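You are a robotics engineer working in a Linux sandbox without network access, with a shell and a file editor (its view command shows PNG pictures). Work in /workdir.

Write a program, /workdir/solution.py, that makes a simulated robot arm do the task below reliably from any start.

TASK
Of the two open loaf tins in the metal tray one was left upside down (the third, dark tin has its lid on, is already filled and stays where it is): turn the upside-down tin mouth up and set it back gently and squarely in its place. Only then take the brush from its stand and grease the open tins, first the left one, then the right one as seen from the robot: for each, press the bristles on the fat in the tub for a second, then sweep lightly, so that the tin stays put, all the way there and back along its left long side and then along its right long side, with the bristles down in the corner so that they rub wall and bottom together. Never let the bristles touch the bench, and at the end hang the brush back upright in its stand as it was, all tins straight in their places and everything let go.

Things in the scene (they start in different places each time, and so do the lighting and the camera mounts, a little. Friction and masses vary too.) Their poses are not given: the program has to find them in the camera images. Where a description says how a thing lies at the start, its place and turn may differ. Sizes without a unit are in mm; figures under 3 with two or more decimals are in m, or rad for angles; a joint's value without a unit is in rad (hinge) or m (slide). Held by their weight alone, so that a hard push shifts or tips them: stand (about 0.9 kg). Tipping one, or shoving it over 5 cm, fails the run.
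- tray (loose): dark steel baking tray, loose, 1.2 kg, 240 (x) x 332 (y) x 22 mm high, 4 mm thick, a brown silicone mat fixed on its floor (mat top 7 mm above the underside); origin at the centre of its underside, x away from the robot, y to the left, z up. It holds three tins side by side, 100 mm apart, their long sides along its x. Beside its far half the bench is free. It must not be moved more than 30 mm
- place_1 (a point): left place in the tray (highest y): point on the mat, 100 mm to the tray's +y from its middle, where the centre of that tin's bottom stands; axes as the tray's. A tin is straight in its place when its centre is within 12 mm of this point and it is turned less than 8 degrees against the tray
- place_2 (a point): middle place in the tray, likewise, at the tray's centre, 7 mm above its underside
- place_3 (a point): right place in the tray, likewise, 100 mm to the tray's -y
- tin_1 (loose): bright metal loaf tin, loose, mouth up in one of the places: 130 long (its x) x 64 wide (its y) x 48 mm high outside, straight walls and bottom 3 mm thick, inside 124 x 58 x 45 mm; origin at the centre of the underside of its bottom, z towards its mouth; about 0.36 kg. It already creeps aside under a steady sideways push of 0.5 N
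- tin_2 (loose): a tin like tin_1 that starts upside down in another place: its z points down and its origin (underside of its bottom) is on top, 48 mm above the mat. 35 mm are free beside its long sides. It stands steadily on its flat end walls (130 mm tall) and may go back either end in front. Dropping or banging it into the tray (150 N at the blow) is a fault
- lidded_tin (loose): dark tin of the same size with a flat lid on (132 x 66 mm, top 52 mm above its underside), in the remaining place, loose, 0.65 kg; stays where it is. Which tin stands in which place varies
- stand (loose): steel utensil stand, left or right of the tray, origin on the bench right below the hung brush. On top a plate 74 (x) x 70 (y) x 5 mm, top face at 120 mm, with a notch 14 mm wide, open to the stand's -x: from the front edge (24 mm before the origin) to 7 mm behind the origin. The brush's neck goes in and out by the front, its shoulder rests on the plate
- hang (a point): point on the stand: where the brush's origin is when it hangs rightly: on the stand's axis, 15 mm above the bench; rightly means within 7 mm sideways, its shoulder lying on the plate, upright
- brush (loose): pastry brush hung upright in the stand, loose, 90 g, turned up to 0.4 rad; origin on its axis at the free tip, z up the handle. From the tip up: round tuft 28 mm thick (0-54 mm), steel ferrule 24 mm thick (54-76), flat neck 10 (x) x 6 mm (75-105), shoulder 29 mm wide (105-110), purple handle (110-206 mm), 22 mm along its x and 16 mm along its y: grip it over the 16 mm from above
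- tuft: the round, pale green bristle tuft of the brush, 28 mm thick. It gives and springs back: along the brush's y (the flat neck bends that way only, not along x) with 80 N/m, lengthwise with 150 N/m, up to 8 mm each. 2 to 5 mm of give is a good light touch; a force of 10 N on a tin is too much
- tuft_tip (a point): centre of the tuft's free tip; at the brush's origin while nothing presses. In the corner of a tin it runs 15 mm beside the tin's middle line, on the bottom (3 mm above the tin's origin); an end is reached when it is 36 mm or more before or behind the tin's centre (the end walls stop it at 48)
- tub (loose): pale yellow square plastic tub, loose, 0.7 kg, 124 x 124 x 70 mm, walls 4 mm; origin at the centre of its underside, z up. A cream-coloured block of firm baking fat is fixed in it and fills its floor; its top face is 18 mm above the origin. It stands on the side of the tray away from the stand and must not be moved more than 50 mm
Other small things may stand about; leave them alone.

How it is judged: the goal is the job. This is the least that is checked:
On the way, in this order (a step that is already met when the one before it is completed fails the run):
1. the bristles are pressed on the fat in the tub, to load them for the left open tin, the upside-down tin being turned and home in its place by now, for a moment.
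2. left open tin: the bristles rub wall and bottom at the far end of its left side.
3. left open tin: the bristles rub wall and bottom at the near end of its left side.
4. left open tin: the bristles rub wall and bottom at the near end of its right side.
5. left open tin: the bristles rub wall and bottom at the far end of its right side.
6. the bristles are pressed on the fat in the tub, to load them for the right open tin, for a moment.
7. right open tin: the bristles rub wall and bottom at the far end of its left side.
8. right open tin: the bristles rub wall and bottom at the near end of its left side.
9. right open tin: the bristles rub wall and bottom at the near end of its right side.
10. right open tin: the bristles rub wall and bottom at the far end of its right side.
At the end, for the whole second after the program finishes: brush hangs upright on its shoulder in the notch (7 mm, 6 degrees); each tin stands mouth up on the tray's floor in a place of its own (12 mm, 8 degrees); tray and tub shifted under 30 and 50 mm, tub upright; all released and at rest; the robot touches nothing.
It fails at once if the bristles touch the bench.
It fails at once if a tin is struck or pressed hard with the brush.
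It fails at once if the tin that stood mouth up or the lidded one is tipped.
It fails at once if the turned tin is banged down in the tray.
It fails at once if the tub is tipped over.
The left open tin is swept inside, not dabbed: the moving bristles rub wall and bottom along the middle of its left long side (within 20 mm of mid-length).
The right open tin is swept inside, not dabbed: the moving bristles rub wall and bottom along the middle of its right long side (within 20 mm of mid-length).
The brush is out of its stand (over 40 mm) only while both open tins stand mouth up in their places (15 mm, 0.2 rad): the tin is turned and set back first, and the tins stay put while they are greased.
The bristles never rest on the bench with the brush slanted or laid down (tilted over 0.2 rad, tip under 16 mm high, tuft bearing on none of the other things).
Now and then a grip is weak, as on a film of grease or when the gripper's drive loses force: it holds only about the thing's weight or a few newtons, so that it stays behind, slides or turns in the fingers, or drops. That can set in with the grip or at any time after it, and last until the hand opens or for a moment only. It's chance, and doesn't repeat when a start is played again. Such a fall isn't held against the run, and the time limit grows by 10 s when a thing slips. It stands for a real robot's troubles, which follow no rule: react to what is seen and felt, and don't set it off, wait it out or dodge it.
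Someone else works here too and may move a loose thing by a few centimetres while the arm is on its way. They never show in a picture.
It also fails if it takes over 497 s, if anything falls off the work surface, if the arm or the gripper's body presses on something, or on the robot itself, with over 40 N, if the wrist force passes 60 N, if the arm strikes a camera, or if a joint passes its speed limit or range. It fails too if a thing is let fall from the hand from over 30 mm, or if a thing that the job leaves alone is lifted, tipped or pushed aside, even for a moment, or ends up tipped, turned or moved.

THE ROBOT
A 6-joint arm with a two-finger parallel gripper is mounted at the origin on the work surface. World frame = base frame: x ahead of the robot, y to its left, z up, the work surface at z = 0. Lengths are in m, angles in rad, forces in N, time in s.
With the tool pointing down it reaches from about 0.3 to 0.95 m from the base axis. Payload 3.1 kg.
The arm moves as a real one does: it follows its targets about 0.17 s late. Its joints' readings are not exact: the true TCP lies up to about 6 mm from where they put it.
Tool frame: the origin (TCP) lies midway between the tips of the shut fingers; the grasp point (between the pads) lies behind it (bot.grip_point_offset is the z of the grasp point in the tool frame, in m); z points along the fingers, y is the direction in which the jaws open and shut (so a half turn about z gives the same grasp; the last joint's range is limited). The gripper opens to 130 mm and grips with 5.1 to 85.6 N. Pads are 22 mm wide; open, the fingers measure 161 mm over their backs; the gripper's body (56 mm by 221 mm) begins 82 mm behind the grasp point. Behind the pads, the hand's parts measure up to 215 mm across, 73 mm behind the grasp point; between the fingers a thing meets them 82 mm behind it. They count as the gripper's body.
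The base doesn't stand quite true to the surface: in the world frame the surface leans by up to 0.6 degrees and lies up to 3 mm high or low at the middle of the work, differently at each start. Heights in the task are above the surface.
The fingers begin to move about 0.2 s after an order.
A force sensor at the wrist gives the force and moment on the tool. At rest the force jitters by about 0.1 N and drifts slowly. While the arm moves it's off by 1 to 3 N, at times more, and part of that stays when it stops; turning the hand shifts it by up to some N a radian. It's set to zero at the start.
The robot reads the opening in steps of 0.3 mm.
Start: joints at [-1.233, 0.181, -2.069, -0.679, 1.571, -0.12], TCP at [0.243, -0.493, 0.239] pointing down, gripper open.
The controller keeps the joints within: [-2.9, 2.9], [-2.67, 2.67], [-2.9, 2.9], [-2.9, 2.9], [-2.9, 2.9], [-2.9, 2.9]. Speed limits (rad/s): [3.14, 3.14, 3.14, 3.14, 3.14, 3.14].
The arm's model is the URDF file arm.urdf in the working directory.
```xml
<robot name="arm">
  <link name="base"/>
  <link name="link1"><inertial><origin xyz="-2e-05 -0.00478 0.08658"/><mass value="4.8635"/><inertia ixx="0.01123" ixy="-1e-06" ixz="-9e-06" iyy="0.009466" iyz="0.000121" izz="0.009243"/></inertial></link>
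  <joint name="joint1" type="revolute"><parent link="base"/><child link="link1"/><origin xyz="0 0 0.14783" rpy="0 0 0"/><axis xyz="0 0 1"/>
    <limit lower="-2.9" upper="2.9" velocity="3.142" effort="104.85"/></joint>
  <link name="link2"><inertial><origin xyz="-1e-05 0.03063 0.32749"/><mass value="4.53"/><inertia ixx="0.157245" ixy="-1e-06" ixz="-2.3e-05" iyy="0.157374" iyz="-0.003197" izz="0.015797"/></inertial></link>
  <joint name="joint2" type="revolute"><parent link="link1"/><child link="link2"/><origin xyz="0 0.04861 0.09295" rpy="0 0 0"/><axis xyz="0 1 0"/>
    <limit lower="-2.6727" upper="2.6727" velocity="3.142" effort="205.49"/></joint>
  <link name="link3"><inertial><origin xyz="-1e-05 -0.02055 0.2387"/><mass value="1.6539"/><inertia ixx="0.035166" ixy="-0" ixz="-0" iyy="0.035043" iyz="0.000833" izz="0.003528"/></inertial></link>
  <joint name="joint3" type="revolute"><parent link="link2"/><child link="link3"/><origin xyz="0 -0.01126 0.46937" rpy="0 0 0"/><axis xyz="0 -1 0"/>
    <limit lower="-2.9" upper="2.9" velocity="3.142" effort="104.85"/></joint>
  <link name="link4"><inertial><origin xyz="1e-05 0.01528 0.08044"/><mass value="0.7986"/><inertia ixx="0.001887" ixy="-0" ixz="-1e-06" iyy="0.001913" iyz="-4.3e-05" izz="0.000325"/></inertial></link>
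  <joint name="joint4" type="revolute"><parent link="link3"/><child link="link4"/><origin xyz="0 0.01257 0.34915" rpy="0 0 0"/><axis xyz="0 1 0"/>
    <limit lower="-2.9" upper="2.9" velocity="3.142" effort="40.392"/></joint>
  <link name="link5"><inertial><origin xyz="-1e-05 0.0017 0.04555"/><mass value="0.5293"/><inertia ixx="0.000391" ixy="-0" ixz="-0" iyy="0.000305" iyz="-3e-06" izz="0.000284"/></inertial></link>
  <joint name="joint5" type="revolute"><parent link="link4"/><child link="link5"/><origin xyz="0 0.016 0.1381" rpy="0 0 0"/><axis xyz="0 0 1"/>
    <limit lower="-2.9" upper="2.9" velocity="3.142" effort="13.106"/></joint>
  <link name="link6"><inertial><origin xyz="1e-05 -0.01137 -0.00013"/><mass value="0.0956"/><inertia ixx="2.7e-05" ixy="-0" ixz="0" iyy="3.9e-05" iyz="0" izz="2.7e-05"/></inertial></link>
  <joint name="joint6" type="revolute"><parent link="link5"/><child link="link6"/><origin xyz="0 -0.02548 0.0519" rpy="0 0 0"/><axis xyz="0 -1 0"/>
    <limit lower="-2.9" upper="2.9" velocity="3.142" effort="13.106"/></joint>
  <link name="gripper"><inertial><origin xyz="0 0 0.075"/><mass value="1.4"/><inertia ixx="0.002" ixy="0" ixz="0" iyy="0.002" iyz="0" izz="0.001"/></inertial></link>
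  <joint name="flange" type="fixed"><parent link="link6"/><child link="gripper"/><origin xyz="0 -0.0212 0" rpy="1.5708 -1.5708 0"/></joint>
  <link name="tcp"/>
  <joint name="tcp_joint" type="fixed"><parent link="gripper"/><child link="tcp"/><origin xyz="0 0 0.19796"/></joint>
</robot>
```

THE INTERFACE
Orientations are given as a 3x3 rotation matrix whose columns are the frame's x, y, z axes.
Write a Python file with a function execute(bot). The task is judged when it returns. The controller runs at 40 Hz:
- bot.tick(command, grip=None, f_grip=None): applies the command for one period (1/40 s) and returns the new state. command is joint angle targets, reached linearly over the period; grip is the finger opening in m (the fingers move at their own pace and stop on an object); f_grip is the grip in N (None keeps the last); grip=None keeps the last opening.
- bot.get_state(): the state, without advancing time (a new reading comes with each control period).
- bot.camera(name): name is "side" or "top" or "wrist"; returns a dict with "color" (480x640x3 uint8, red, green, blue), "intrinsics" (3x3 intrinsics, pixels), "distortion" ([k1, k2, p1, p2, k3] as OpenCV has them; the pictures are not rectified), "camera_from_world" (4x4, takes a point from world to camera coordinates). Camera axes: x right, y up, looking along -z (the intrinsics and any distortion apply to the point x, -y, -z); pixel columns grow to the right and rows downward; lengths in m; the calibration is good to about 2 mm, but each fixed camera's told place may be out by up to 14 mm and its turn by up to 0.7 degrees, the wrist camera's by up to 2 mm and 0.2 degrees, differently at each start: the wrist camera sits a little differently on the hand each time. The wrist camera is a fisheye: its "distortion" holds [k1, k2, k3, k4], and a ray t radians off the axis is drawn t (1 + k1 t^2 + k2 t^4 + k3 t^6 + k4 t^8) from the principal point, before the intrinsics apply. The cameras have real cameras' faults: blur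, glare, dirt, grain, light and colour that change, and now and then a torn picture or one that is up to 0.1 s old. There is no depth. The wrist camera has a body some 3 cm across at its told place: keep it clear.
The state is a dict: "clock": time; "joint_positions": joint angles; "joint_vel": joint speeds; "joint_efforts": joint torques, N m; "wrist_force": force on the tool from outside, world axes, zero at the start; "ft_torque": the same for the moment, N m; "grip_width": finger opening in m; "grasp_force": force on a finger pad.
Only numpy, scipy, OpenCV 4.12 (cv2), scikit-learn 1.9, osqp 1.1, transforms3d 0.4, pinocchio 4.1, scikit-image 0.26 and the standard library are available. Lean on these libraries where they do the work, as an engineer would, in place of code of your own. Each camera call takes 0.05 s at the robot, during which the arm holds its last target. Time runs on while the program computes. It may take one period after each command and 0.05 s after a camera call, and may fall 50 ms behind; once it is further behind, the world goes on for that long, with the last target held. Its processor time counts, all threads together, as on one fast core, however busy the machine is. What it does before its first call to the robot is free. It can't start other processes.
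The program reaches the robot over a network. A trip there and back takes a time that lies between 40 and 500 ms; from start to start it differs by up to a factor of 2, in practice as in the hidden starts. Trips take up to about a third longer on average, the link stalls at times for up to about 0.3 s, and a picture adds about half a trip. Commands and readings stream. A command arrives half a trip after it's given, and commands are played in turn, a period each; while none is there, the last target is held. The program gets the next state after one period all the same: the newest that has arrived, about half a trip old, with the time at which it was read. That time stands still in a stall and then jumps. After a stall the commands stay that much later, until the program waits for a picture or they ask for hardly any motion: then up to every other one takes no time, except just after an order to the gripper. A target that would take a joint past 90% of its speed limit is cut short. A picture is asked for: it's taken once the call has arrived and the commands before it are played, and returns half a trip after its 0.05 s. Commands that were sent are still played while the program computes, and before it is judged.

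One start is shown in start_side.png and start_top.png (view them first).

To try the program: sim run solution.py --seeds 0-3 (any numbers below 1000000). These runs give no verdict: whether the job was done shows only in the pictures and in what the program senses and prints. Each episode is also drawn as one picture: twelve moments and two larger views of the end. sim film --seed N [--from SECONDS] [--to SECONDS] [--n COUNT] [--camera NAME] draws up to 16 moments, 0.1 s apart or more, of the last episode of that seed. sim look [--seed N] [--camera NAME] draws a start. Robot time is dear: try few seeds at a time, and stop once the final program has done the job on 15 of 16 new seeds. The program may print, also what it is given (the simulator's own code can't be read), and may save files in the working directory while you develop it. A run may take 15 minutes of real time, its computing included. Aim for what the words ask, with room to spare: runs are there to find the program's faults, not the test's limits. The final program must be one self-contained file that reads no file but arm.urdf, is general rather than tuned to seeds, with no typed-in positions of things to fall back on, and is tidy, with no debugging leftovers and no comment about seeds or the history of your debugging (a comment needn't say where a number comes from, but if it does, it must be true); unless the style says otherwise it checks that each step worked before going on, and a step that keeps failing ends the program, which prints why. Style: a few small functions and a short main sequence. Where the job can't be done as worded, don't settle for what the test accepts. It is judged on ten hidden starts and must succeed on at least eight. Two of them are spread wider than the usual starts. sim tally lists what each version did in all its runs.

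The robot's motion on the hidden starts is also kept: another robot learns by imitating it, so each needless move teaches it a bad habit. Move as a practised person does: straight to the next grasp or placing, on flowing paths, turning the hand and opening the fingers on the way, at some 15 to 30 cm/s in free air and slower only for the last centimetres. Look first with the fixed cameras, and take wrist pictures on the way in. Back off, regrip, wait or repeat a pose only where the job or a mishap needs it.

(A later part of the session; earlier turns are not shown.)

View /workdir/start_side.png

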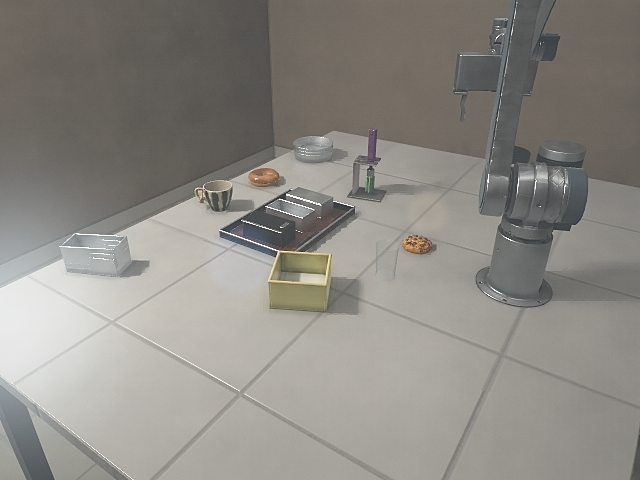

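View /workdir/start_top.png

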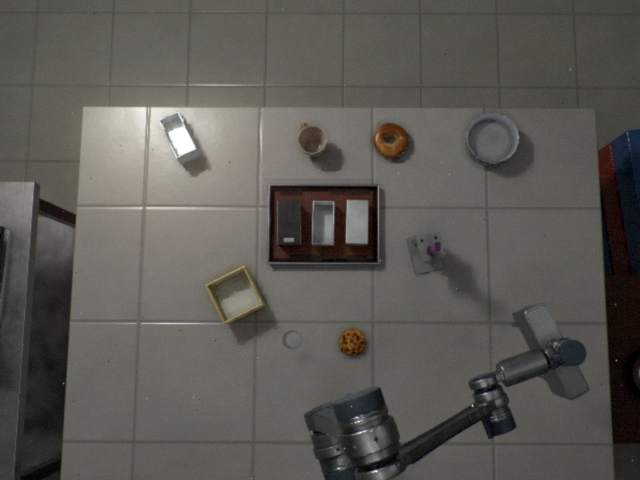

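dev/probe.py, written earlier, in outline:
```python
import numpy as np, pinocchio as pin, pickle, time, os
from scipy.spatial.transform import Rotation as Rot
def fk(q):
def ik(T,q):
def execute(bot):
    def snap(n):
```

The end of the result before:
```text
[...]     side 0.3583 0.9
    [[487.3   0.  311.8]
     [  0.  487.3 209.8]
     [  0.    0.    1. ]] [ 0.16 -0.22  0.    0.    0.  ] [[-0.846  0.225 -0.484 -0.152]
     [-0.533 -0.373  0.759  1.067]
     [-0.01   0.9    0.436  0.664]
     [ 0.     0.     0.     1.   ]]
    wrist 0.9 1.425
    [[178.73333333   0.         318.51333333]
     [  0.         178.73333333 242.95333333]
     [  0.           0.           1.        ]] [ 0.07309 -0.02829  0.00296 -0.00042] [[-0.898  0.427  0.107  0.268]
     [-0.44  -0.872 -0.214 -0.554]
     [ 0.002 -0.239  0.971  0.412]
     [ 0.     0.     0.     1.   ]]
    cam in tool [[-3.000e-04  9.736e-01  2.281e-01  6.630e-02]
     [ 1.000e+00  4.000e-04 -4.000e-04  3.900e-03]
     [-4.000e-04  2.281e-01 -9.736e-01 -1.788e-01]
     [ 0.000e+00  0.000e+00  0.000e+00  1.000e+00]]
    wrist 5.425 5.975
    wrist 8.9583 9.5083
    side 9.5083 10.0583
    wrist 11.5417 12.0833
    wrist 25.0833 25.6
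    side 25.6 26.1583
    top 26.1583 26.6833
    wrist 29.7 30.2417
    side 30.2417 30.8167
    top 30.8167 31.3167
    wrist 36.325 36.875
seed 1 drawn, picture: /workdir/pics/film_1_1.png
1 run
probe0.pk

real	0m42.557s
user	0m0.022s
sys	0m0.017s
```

```bash
cd /workdir; cat > dev/v1.py <<'E'
import pickle,numpy as np,cv2,sys
sys.path.insert(0,'dev')
from probe import fk
log,pics=pickle.load(open('data/probe0.pk','rb'))
w=[p[1]['color'][...,::-1] for p in pics if p[0]=='wrist']
o=[p[1]['color'][...,::-1] for p in pics if p[0]=='side'][2:]
w+=o
cv2.imwrite('m.png',np.vstack([np.hstack(w[i*3:i*3+3]) for i in range(3)]))
for n,c,s in pics:
    if n=='wrist': print((np.linalg.inv(fk(s['joint_positions']))@np.linalg.inv(c['camera_from_world']))[:3].round(4).ravel(), c.keys())
for i in range(0,len(log),8):
    q,s=log[i]; print(i,round(s['clock'],2),(fk(q)[:3,3]*1e3).round(1),((fk(s['joint_positions'])[:3,3]-fk(q)[:3,3])*1e3).round(1),s['wrist_force'].round(2),s['ft_torque'].round(3),round(s['grip_width'],4))
E
python3 dev/v1.py; python3 -c "import matplotlib"
```

View /workdir/m.png

```text
[-3.000e-04  9.736e-01  2.281e-01  6.630e-02  1.000e+00  4.000e-04
 -4.000e-04  3.900e-03 -4.000e-04  2.281e-01 -9.736e-01 -1.788e-01] dict_keys(['color', 'intrinsics', 'distortion', 'camera_from_world'])
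[ 5.000e-04  9.744e-01  2.248e-01  6.680e-02  1.000e+00 -1.200e-03
  2.900e-03  3.200e-03  3.100e-03  2.248e-01 -9.744e-01 -1.791e-01] dict_keys(['color', 'intrinsics', 'distortion', 'camera_from_world'])
[-4.000e-04  9.738e-01  2.276e-01  6.630e-02  1.000e+00  5.000e-04
 -3.000e-04  4.000e-03 -4.000e-04  2.276e-01 -9.738e-01 -1.790e-01] dict_keys(['color', 'intrinsics', 'distortion', 'camera_from_world'])
[-4.000e-04  9.737e-01  2.279e-01  6.630e-02  1.000e+00  4.000e-04
 -3.000e-04  3.900e-03 -4.000e-04  2.279e-01 -9.737e-01 -1.790e-01] dict_keys(['color', 'intrinsics', 'distortion', 'camera_from_world'])
[-3.000e-04  9.737e-01  2.279e-01  6.620e-02  1.000e+00  4.000e-04
 -1.000e-04  4.100e-03 -2.000e-04  2.279e-01 -9.737e-01 -1.789e-01] dict_keys(['color', 'intrinsics', 'distortion', 'camera_from_world'])
[-1.000e-04  9.737e-01  2.280e-01  6.640e-02  1.000e+00  2.000e-04
 -7.000e-04  3.800e-03 -7.000e-04  2.280e-01 -9.737e-01 -1.789e-01] dict_keys(['color', 'intrinsics', 'distortion', 'camera_from_world'])
[-4.000e-04  9.736e-01  2.282e-01  6.630e-02  1.000e+00  5.000e-04
 -3.000e-04  4.000e-03 -4.000e-04  2.282e-01 -9.736e-01 -1.788e-01] dict_keys(['color', 'intrinsics', 'distortion', 'camera_from_world'])
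0 1.45 [ 240.9 -491.5  233.9] [-0. -0.  0.] [0.02 0.23 0.14] [-0.001 -0.003 -0.001] 0.1305
8 1.67 [ 245.6 -490.6  239.1] [-4.7 -0.9 -5.2] [0.06 0.13 0.33] [ 0.004  0.001 -0.004] 0.1305
16 1.86 [ 262.3 -487.3  257.8] [-21.3  -4.2 -23.9] [-0.03  0.18  0.31] [ 0.001  0.004 -0.011] 0.1305
24 2.07 [ 283.7 -483.2  281.8] [-41.7  -6.3 -48.3] [-0.85  0.3  -1.4 ] [-0.001  0.047 -0.002] 0.1305
32 2.26 [ 297.6 -480.5  297.3] [-43.   -7.9 -49. ] [ 0.79  0.91 -0.05] [-0.009  0.024  0.005] 0.1305
40 2.47 [ 300. -480.  300.] [-24.7  -4.7 -28.3] [ 0.15 -0.44  0.06] [-0.004 -0.013  0.001] 0.1305
48 2.66 [ 300. -480.  300.] [ -8.   -0.9 -11. ] [0.78 0.24 1.21] [-0.003 -0.011  0.006] 0.1305
56 2.86 [ 300. -480.  300.] [-0.1  0.4 -1.8] [0.39 0.38 0.01] [-0.003 -0.019 -0.   ] 0.1305
64 3.06 [ 300.3 -479.7  300. ] [-0.3 -0.1 -0.4] [ 0.19 -0.01  0.31] [-0.006 -0.012  0.   ] 0.1305
72 3.25 [ 305.  -475.   299.3] [-6.1 -5.6  0.5] [ 0.56  0.5  -0.15] [-0.005 -0.018  0.01 ] 0.1305
80 3.46 [ 317.6 -462.4  297.7] [-19.2 -18.3   2.3] [-0.13 -0.06  0.46] [ 0.    -0.014 -0.012] 0.1305
88 3.64 [ 338.2 -441.8  294.9] [-36.5 -36.9   5.7] [ 0.5  -0.12 -0.74] [-0.013  0.01   0.   ] 0.1305
96 3.85 [ 364.5 -415.5  291.4] [-53.8 -54.3   7.9] [ 0.51  0.42 -0.35] [-0.037  0.02   0.   ] 0.1305
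104 4.06 [ 392.4 -387.6  287.7] [-64.5 -65.    9.2] [1.38 1.22 0.24] [0.007 0.004 0.015] 0.1305
112 4.25 [ 417.6 -362.4  284.3] [-68.7 -69.3   9.8] [ 0.92  0.03 -0.19] [-0.006  0.006  0.021] 0.1305
120 4.46 [ 436.4 -343.6  281.8] [-59.4 -60.2   8.6] [1.56 2.14 0.58] [ 0.004 -0.025  0.042] 0.1305
128 4.66 [ 446.9 -333.1  280.4] [-43.  -43.6   8.1] [3.   2.46 0.12] [ 0.035 -0.018  0.062] 0.1305
136 4.85 [ 449.9 -330.1  280. ] [-22.6 -22.8   5.8] [2.99 3.91 0.62] [-0.006 -0.028  0.071] 0.1305
144 5.05 [ 450. -330.  280.] [-7.5 -7.   3.5] [1.21 4.69 0.25] [ 0.058 -0.037  0.083] 0.1305
152 5.26 [ 450. -330.  280.] [-0.9 -0.4  1.1] [ 1.87  5.35 -0.22] [ 0.043 -0.034  0.091] 0.1305
160 6.0 [ 450. -330.  280.] [-1.5 -1.7 -0.1] [0.81 4.07 0.55] [ 0.012 -0.001  0.074] 0.1305
168 6.19 [ 451.  -327.9  279.8] [-2.  -3.2  0.1] [1.58 4.69 0.13] [ 0.042 -0.014  0.076] 0.1305
176 6.39 [ 455.6 -317.6  278.9] [ -6.5 -13.2   1.1] [1.24 4.69 0.36] [ 0.037 -0.012  0.082] 0.1305
184 6.57 [ 465.5 -295.8  276.9] [-15.7 -34.2   3.1] [1.59 4.87 0.11] [0.022 0.003 0.084] 0.1305
192 6.77 [ 480.7 -262.4  273.9] [-28.2 -62.8   5.2] [1.56 3.85 0.71] [0.006 0.007 0.082] 0.1305
200 6.99 [ 500.2 -219.5  270. ] [-39.9 -88.3   7.3] [1.72 4.05 0.19] [-0.013  0.002  0.088] 0.1305
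208 7.19 [ 522.2 -171.2  265.6] [ -49.2 -109.     9.7] [ 1.13  4.6  -0.01] [0.001 0.005 0.082] 0.1305
216 7.38 [ 544.4 -122.3  261.1] [ -54.9 -121.6   11.1] [0.79 3.82 0.18] [0.01  0.006 0.078] 0.1305
224 7.6 [564.7 -77.6 257.1] [ -52.7 -117.    12.4] [ 1.56  4.53 -0.1 ] [ 0.023 -0.001  0.089] 0.1305
232 7.79 [581.1 -41.5 253.8] [ -49.8 -105.5    9.3] [0.67 3.76 0.95] [ 0.055 -0.001  0.091] 0.1305
240 7.97 [592.4 -16.7 251.5] [-41.5 -86.5   7.5] [2.25 5.18 0.96] [ 0.046 -0.023  0.084] 0.1305
248 8.19 [598.3  -3.7 250.3] [-27.1 -52.8   4.7] [ 1.86  6.01 -0.54] [ 0.056 -0.038  0.082] 0.1305
256 8.39 [ 6.0e+02 -1.0e-01  2.5e+02] [-14.5 -26.4   2.5] [1.99 4.86 0.58] [ 0.07  -0.035  0.088] 0.1305
264 8.57 [600.   0. 250.] [ -5.6 -10.2   1. ] [ 2.32  4.95 -0.19] [ 0.067 -0.033  0.074] 0.1305
272 8.79 [600.   0. 250.] [-0.8 -1.8  0.3] [2.12 5.17 0.15] [ 0.062 -0.022  0.082] 0.1305
280 10.07 [600.   0. 250.] [0. 0. 0.] [1.63 4.84 0.25] [ 0.038 -0.01   0.088] 0.1305
288 10.28 [600.    0.  242.1] [0.  0.  7.9] [1.77 4.67 0.27] [ 0.03  -0.022  0.086] 0.1305
296 10.47 [600.    0.  213.9] [-0.   0.  36.1] [1.64 4.64 0.32] [ 0.033 -0.012  0.08 ] 0.1305
304 10.68 [600.    0.  177.5] [ 1.3 -0.2 70.5] [1.76 4.18 1.59] [ 0.036 -0.03   0.074] 0.1141
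312 10.86 [600.    0.  154.1] [ 0.9 -0.1 76.3] [1.44 5.36 1.32] [ 0.049 -0.009  0.083] 0.0907
320 11.07 [600.   0. 150.] [ 0.8 -0.1 44.8] [0.8  4.72 1.43] [ 0.043 -0.014  0.077] 0.0901
328 11.28 [600.   0. 150.] [ 0.3 -0.1 14.3] [ 1.91  5.19 -0.38] [ 0.045 -0.021  0.084] 0.0901
336 11.48 [600.   0. 150.] [ 0.2 -0.3  1.7] [ 2.    4.41 -0.05] [ 0.04  -0.021  0.084] 0.0901
344 12.2 [600.   0. 150.] [-0. -0.  0.] [ 1.99  4.51 -0.08] [ 0.032 -0.016  0.082] 0.0901
352 12.38 [600.    0.  149.7] [ 0.  -0.   0.3] [1.94 4.26 0.12] [ 0.036 -0.01   0.074] 0.0901
360 12.61 [600.    0.  148.8] [-0.  -0.   1.2] [1.92 4.52 0.38] [ 0.047 -0.025  0.078] 0.0901
368 12.81 [600.    0.  147.5] [ 0.  -0.   2.4] [1.78 4.59 0.39] [ 0.032 -0.008  0.074] 0.0901
376 12.99 [600.    0.  145.7] [ 0.  -0.   3.6] [2.12 4.37 0.5 ] [ 0.036 -0.022  0.081] 0.0901
384 13.2 [600.    0.  143.8] [-0.  -0.   4.3] [1.61 4.25 0.65] [ 0.031 -0.019  0.076] 0.0901
392 13.4 [600.    0.  142.2] [-0.   0.   4.4] [1.92 4.37 0.6 ] [ 0.035 -0.022  0.077] 0.0901
400 13.61 [600.    0.  140.9] [0.  0.  3.8] [2.15 4.49 0.34] [ 0.038 -0.013  0.085] 0.0901
408 13.8 [600.    0.  140.2] [-0.   0.   2.8] [2.13 4.65 0.09] [ 0.046 -0.016  0.084] 0.0901
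416 14.0 [600.   0. 140.] [-0.   0.   1.5] [2.   4.76 0.17] [ 0.041 -0.009  0.082] 0.0901
424 14.2 [600.   0. 140.] [-0.   0.   0.5] [2.09 4.92 0.33] [ 0.044 -0.004  0.088] 0.0901
432 14.38 [600.   0. 140.] [0.  0.  0.1] [1.65 4.65 0.25] [ 0.04  -0.015  0.082] 0.0901
440 14.59 [600.   0. 140.] [0. 0. 0.] [1.84 4.84 0.2 ] [ 0.045 -0.018  0.083] 0.0901
448 14.81 [600.    0.  139.2] [0.  0.  0.8] [1.85 4.66 0.01] [ 0.039 -0.017  0.087] 0.0901
456 15.0 [600.    0.  136.4] [-0.   0.   3.6] [1.84 4.74 0.12] [ 0.039 -0.005  0.088] 0.0901
464 15.2 [600.    0.  132.8] [0.1 0.  6.9] [1.83 4.53 0.03] [ 0.041 -0.012  0.073] 0.0901
472 15.4 [600.    0.  130.4] [-0.   0.   7.2] [2.18 4.67 0.35] [ 0.048 -0.016  0.081] 0.0901
480 15.53 [600.   0. 130.] [-0.   0.   5.6] [1.79 4.7  0.14] [ 0.036 -0.008  0.085] 0.0901
488 15.8 [600.   0. 130.] [-0.   0.   1.5] [ 1.8   4.69 -0.26] [ 0.044 -0.01   0.08 ] 0.0901
496 16.01 [600.   0. 130.] [0.  0.  0.2] [1.43 4.44 0.22] [ 0.038 -0.011  0.075] 0.0901
504 16.18 [600.    0.  130.2] [ 0.   0.  -0.1] [1.47 4.71 0.32] [ 0.035 -0.005  0.083] 0.0901
512 16.4 [600.   0. 132.] [ 0.  0. -2.] [1.57 4.37 0.22] [ 0.039 -0.012  0.072] 0.0901
520 16.6 [600.    0.  135.5] [ 0.   0.  -5.5] [1.4  4.53 0.2 ] [ 0.046 -0.017  0.08 ] 0.0901
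528 16.78 [600.    0.  138.7] [ 0.   0.  -8.7] [1.21 4.47 0.38] [ 0.045 -0.022  0.077] 0.0901
536 16.99 [600.   0. 140.] [-1.4  0.2 -8.2] [1.29 4.52 0.2 ] [ 0.044 -0.008  0.081] 0.0901
544 17.19 [600.   0. 140.] [-0.5  0.1 -3.4] [ 1.81  5.34 -0.15] [ 0.043 -0.015  0.096] 0.0901
552 17.39 [600.   0. 140.] [-0.1  0.1 -0.7] [ 2.09  4.33 -0.07] [ 0.035 -0.007  0.094] 0.0901
560 17.6 [600.   0. 140.] [-0.1  0.  -0.1] [2.04 4.54 0.3 ] [ 0.04  -0.016  0.088] 0.0901
568 17.81 [601.   0. 140.] [-1.  0. -0.] [1.94 4.69 0.33] [ 0.042 -0.006  0.08 ] 0.0901
576 17.99 [605.4   0.  140. ] [-5.4  0.  -0. ] [1.91 4.79 0.03] [ 0.042 -0.018  0.079] 0.0901
584 18.2 [614.4   0.  140. ] [-14.   -0.    0.3] [2.02 4.6  0.39] [ 0.039 -0.011  0.08 ] 0.0901
592 18.4 [627.1  -0.  140. ] [-23.6  -0.3   1.6] [2.08 4.38 0.37] [0.029 0.007 0.081] 0.0901
600 18.59 [641.9  -0.  140. ] [-32.1  -0.2   0.7] [ 1.5   4.98 -0.04] [0.038 0.004 0.086] 0.0901
608 18.79 [656.3  -0.  140. ] [-36.3  -0.1   0.2] [1.35 4.87 0.45] [0.042 0.006 0.088] 0.0901
616 19.0 [668.2   0.  140. ] [-34.5  -0.    0. ] [ 1.57  4.79 -0.13] [ 0.034 -0.008  0.081] 0.0901
624 19.19 [676.1   0.  140. ] [-28.4  -0.   -0. ] [1.61 4.36 0.18] [ 0.04  -0.026  0.084] 0.0901
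632 19.4 [679.5   0.  140. ] [-17.9  -0.   -0.1] [2.46 3.89 0.02] [ 0.044 -0.025  0.074] 0.0901
640 19.6 [680.   0. 140.] [-8.2 -0.  -0.1] [1.79 4.44 0.67] [ 0.05  -0.025  0.084] 0.0901
648 19.8 [680.   0. 140.] [-2.4 -0.  -0. ] [2.3  4.02 0.28] [ 0.04  -0.024  0.088] 0.0901
656 20.01 [680.   0. 140.] [-0.3 -0.  -0. ] [1.85 4.58 0.08] [ 0.045 -0.015  0.083] 0.0901
664 20.19 [679.8   0.  140. ] [ 0.1 -0.   0. ] [ 1.59  4.47 -0.07] [ 0.043 -0.017  0.08 ] 0.0901
672 20.38 [677.3   0.  140. ] [ 2.6 -0.  -0. ] [2.03 4.47 0.32] [ 0.043 -0.009  0.087] 0.0901
680 20.6 [670.6   0.  140. ] [ 9.4 -0.   0. ] [1.55 4.69 0.02] [ 0.038 -0.019  0.087] 0.0901
688 20.77 [659.6  -0.  140. ] [20.4 -0.  -0. ] [2.35 4.34 0.6 ] [ 0.042 -0.055  0.074] 0.0901
696 21.0 [645.6  -0.  140. ] [28.3  0.6 -0.9] [2.16 4.92 0.33] [ 0.04  -0.033  0.087] 0.0901
704 21.21 [630.7  -0.  140. ] [33.4  1.1 -0.3] [ 1.9   4.65 -0.04] [ 0.054 -0.024  0.078] 0.0901
712 21.4 [617.3  -0.  140. ] [34.5  0.5  0. ] [1.6  4.19 0.47] [ 0.042 -0.012  0.076] 0.0901
720 21.61 [607.3   0.  140. ] [29.7  0.1  0.1] [1.31 4.13 0.59] [ 0.039 -0.019  0.081] 0.0901
728 21.8 [601.7   0.  140. ] [21.9 -0.   0.1] [2.12 4.96 0.77] [ 0.044 -0.01   0.09 ] 0.0901
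736 22.01 [600.   0. 140.] [11.5 -0.1  0.1] [ 1.92  4.74 -0.21] [0.039 0.008 0.084] 0.0901
744 22.2 [600.   0. 140.] [ 4.3 -0.   0. ] [1.75 4.41 0.55] [ 0.037 -0.003  0.076] 0.0901
752 22.4 [600.   0. 140.] [ 0.8 -0.   0. ] [1.6  4.89 0.44] [ 0.029 -0.002  0.085] 0.0901
760 22.61 [600.   0. 140.] [ 0.1 -0.   0. ] [1.94 4.72 0.65] [ 0.036 -0.014  0.083] 0.0901
768 22.79 [600.    0.  140.1] [ 0.  -0.  -0.1] [2.01 4.7  0.55] [ 0.035 -0.019  0.088] 0.0901
776 22.99 [600.    0.  140.7] [ 0.  -0.  -0.7] [1.9  4.75 0.46] [ 0.037 -0.015  0.088] 0.0901
784 23.2 [600.    0.  141.8] [-1.1  0.1 -2.6] [ 2.02  5.15 -0.06] [0.053 0.012 0.083] 0.0901
792 23.39 [600.    0.  143.4] [-0.8 -0.6 -3.8] [1.68 4.42 0.06] [ 0.038 -0.058  0.085] 0.0901
800 23.59 [600.    0.  145.2] [-0.2 -1.1 -3. ] [1.77 4.6  0.4 ] [ 0.047 -0.128  0.084] 0.0901
808 23.8 [600.  -0. 147.] [ 0.2 -1.1 -3.5] [ 2.68  4.02 -0.73] [ 0.059 -0.282  0.077] 0.0901
816 24.01 [600.   -0.  148.5] [ 0.5 -1.1 -3.4] [ 2.93  5.37 -1.52] [ 0.073 -0.475  0.065] 0.0901
824 24.2 [600.   -0.  149.5] [ 0.6 -1.1 -2.6] [ 3.27  4.43 -1.98] [ 0.086 -0.685  0.073] 0.0901
832 24.41 [600.    0.  149.9] [ 0.4 -1.1 -1.3] [ 3.32  4.82 -3.94] [ 0.1   -0.825  0.059] 0.0901
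840 24.61 [600.   0. 150.] [ 0.2 -1.1 -0.2] [ 3.51  4.71 -4.13] [ 0.108 -0.934  0.057] 0.0901
848 24.8 [600.   0. 150.] [-0.  -1.1  0.5] [ 3.02  4.83 -4.77] [ 0.112 -0.973  0.046] 0.0901
856 25.0 [600.   0. 150.] [-0.  -1.2  0.6] [ 3.3   4.36 -4.63] [ 0.117 -0.993  0.039] 0.0901
864 26.82 [600.    0.  150.1] [-0.   0.1 -0.1] [ 3.18  4.66 -4.55] [ 0.116 -0.986  0.049] 0.0901
872 27.02 [600.    0.  150.9] [-0.   0.1 -0.9] [ 3.03  4.85 -4.45] [ 0.11  -0.986  0.035] 0.0901
880 27.22 [600.   -0.  153.3] [-0.   0.1 -3.3] [ 3.18  4.6  -4.58] [ 0.119 -0.989  0.041] 0.0901
888 27.42 [600.   -0.  157.5] [ 0.4 -0.1 -8.2] [ 3.11  4.75 -4.76] [ 0.12  -0.998  0.049] 0.0901
896 27.62 [600.   -0.  163.4] [  0.3  -0.3 -12.1] [ 3.36  4.81 -3.92] [ 0.108 -0.956  0.034] 0.0901
904 27.82 [600.    0.  170.3] [  0.5   0.3 -15.7] [ 2.83  4.55 -3.34] [ 0.109 -0.863  0.051] 0.0901
912 28.02 [600.    0.  177.8] [  1.    0.4 -17.8] [ 3.52  5.14 -2.85] [ 0.096 -0.699  0.057] 0.0901
920 28.22 [600.   0. 185.] [  1.4   0.3 -18.8] [ 3.26  5.46 -1.27] [ 0.084 -0.496  0.075] 0.0901
928 28.38 [600.    0.  191.2] [  1.6   0.4 -19.2] [ 2.66  3.54 -0.67] [ 0.06  -0.291  0.072] 0.0901
936 28.61 [600.    0.  195.8] [  2.1   1.3 -16.4] [1.97 3.96 0.81] [0.036 0.014 0.091] 0.0901
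944 28.82 [600.    0.  198.7] [  2.2   0.6 -10.5] [1.07 5.12 1.51] [0.045 0.264 0.082] 0.0901
952 29.02 [600.    0.  199.8] [ 1.7  0.7 -5.7] [0.45 4.56 1.65] [0.005 0.456 0.075] 0.0901
960 29.22 [600.   0. 200.] [ 1.1  0.7 -1.7] [-1.44  4.87  1.63] [-0.009  0.582  0.074] 0.0901
968 29.42 [600.   0. 200.] [0.7 0.5 0.7] [-0.85  4.91  1.97] [-0.003  0.644  0.073] 0.0901
976 29.62 [600.   0. 200.] [0.5 0.5 1.3] [-0.76  4.57  2.18] [-0.024  0.66   0.072] 0.0901
984 31.45 [5.999e+02 2.000e-01 2.002e+02] [ 0.1 -0.3 -0.2] [-1.1   4.59  2.23] [-0.013  0.645  0.058] 0.0901
992 31.65 [598.3   3.3 203.3] [ 1.7 -3.4 -3.3] [-1.1   4.84  2.43] [-0.01   0.658  0.071] 0.0901
1000 31.84 [594.1  11.7 211.7] [  5.9 -11.8 -11.7] [-0.95  4.56  2.42] [-0.017  0.657  0.081] 0.0901
1008 32.05 [587.3  25.5 225.5] [ 10.6 -25.8 -25.7] [-0.94  3.05  1.42] [-0.124  0.683 -0.001] 0.0428
1016 32.23 [578.5  43.  243. ] [ 17.  -37.8 -38. ] [-1.09  3.88  2.04] [-0.032  0.625  0.059] 0.0022
1024 32.43 [569.2  61.6 261.6] [ 21.3 -45.5 -46.1] [-0.82  5.18  1.05] [-0.02   0.558  0.063] 0.0005
1032 32.65 [560.8  78.4 278.4] [ 21.8 -45.3 -46.4] [0.41 3.98 0.86] [0.006 0.451 0.077] 0.0005
1040 32.86 [554.5  90.9 290.9] [ 18.8 -38.6 -40.1] [0.62 4.57 2.58] [0.004 0.309 0.071] 0.0005
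1048 33.02 [551.   97.9 297.9] [ 14.6 -28.2 -32.2] [0.43 5.35 1.99] [0.045 0.208 0.082] 0.0005
1056 33.23 [550. 100. 300.] [  7.5 -14.4 -18.3] [1.48 4.26 1.82] [0.047 0.091 0.087] 0.0005
1064 33.45 [550. 100. 300.] [ 1.7 -4.1 -7.5] [2.27 5.02 0.99] [0.058 0.019 0.078] 0.0005
1072 33.65 [550. 100. 300.] [-0.4  0.  -2.7] [1.91 4.87 0.6 ] [ 0.042 -0.004  0.082] 0.0005
1080 33.84 [550. 100. 300.] [-0.4  0.3 -0.9] [1.8  4.94 0.31] [ 0.04  -0.018  0.087] 0.0005
1088 34.06 [548.8 102.7 299.8] [ 1.1 -2.6 -0. ] [2.02 4.54 0.36] [ 0.043 -0.005  0.08 ] 0.0005
1096 34.25 [543.2 115.6 298.6] [  6.7 -15.6   1.3] [1.86 4.44 0.3 ] [ 0.042 -0.01   0.088] 0.0005
1104 34.46 [532.  141.4 296.4] [ 17.7 -40.5   3.8] [1.79 4.3  0.34] [ 0.029 -0.016  0.079] 0.0005
1112 34.64 [516.1 178.  293.2] [ 31.5 -72.4   7.3] [2.07 4.1  1.11] [ 0.015 -0.024  0.085] 0.0005
1120 34.82 [497.7 220.4 289.5] [ 42.6 -97.8   8.9] [2.02 3.8  0.25] [-0.    -0.033  0.08 ] 0.0005
1128 35.05 [479.6 261.9 285.9] [  45.1 -103.2    9.1] [2.64 3.55 0.  ] [ 0.011 -0.033  0.082] 0.0005
1136 35.23 [464.7 296.2 282.9] [  44.4 -101.3    9. ] [0.49 4.07 0.29] [ 0.042 -0.016  0.079] 0.0005
1144 35.45 [454.9 318.8 281. ] [ 34.1 -77.8   8.7] [1.67 5.43 1.69] [ 0.041 -0.013  0.082] 0.0005
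1152 35.65 [450.6 328.7 280.1] [ 19.7 -47.6   5.5] [1.76 4.32 0.68] [ 0.057 -0.008  0.085] 0.0005
1160 35.86 [450. 330. 280.] [  6.8 -20.3   1.7] [1.77 5.53 0.31] [ 0.086 -0.001  0.088] 0.0005
1168 36.04 [450. 330. 280.] [ 1.8 -6.2  0.5] [1.43 5.08 0.29] [ 0.079 -0.007  0.082] 0.0005
1176 36.25 [450. 330. 280.] [ 0.1 -0.8 -0. ] [1.44 4.85 0.25] [0.057 0.001 0.087] 0.0005
Traceback (most recent call last):
  File "<string>", line 1, in <module>
    import matplotlib
ModuleNotFoundError: No module named 'matplotlib'
```

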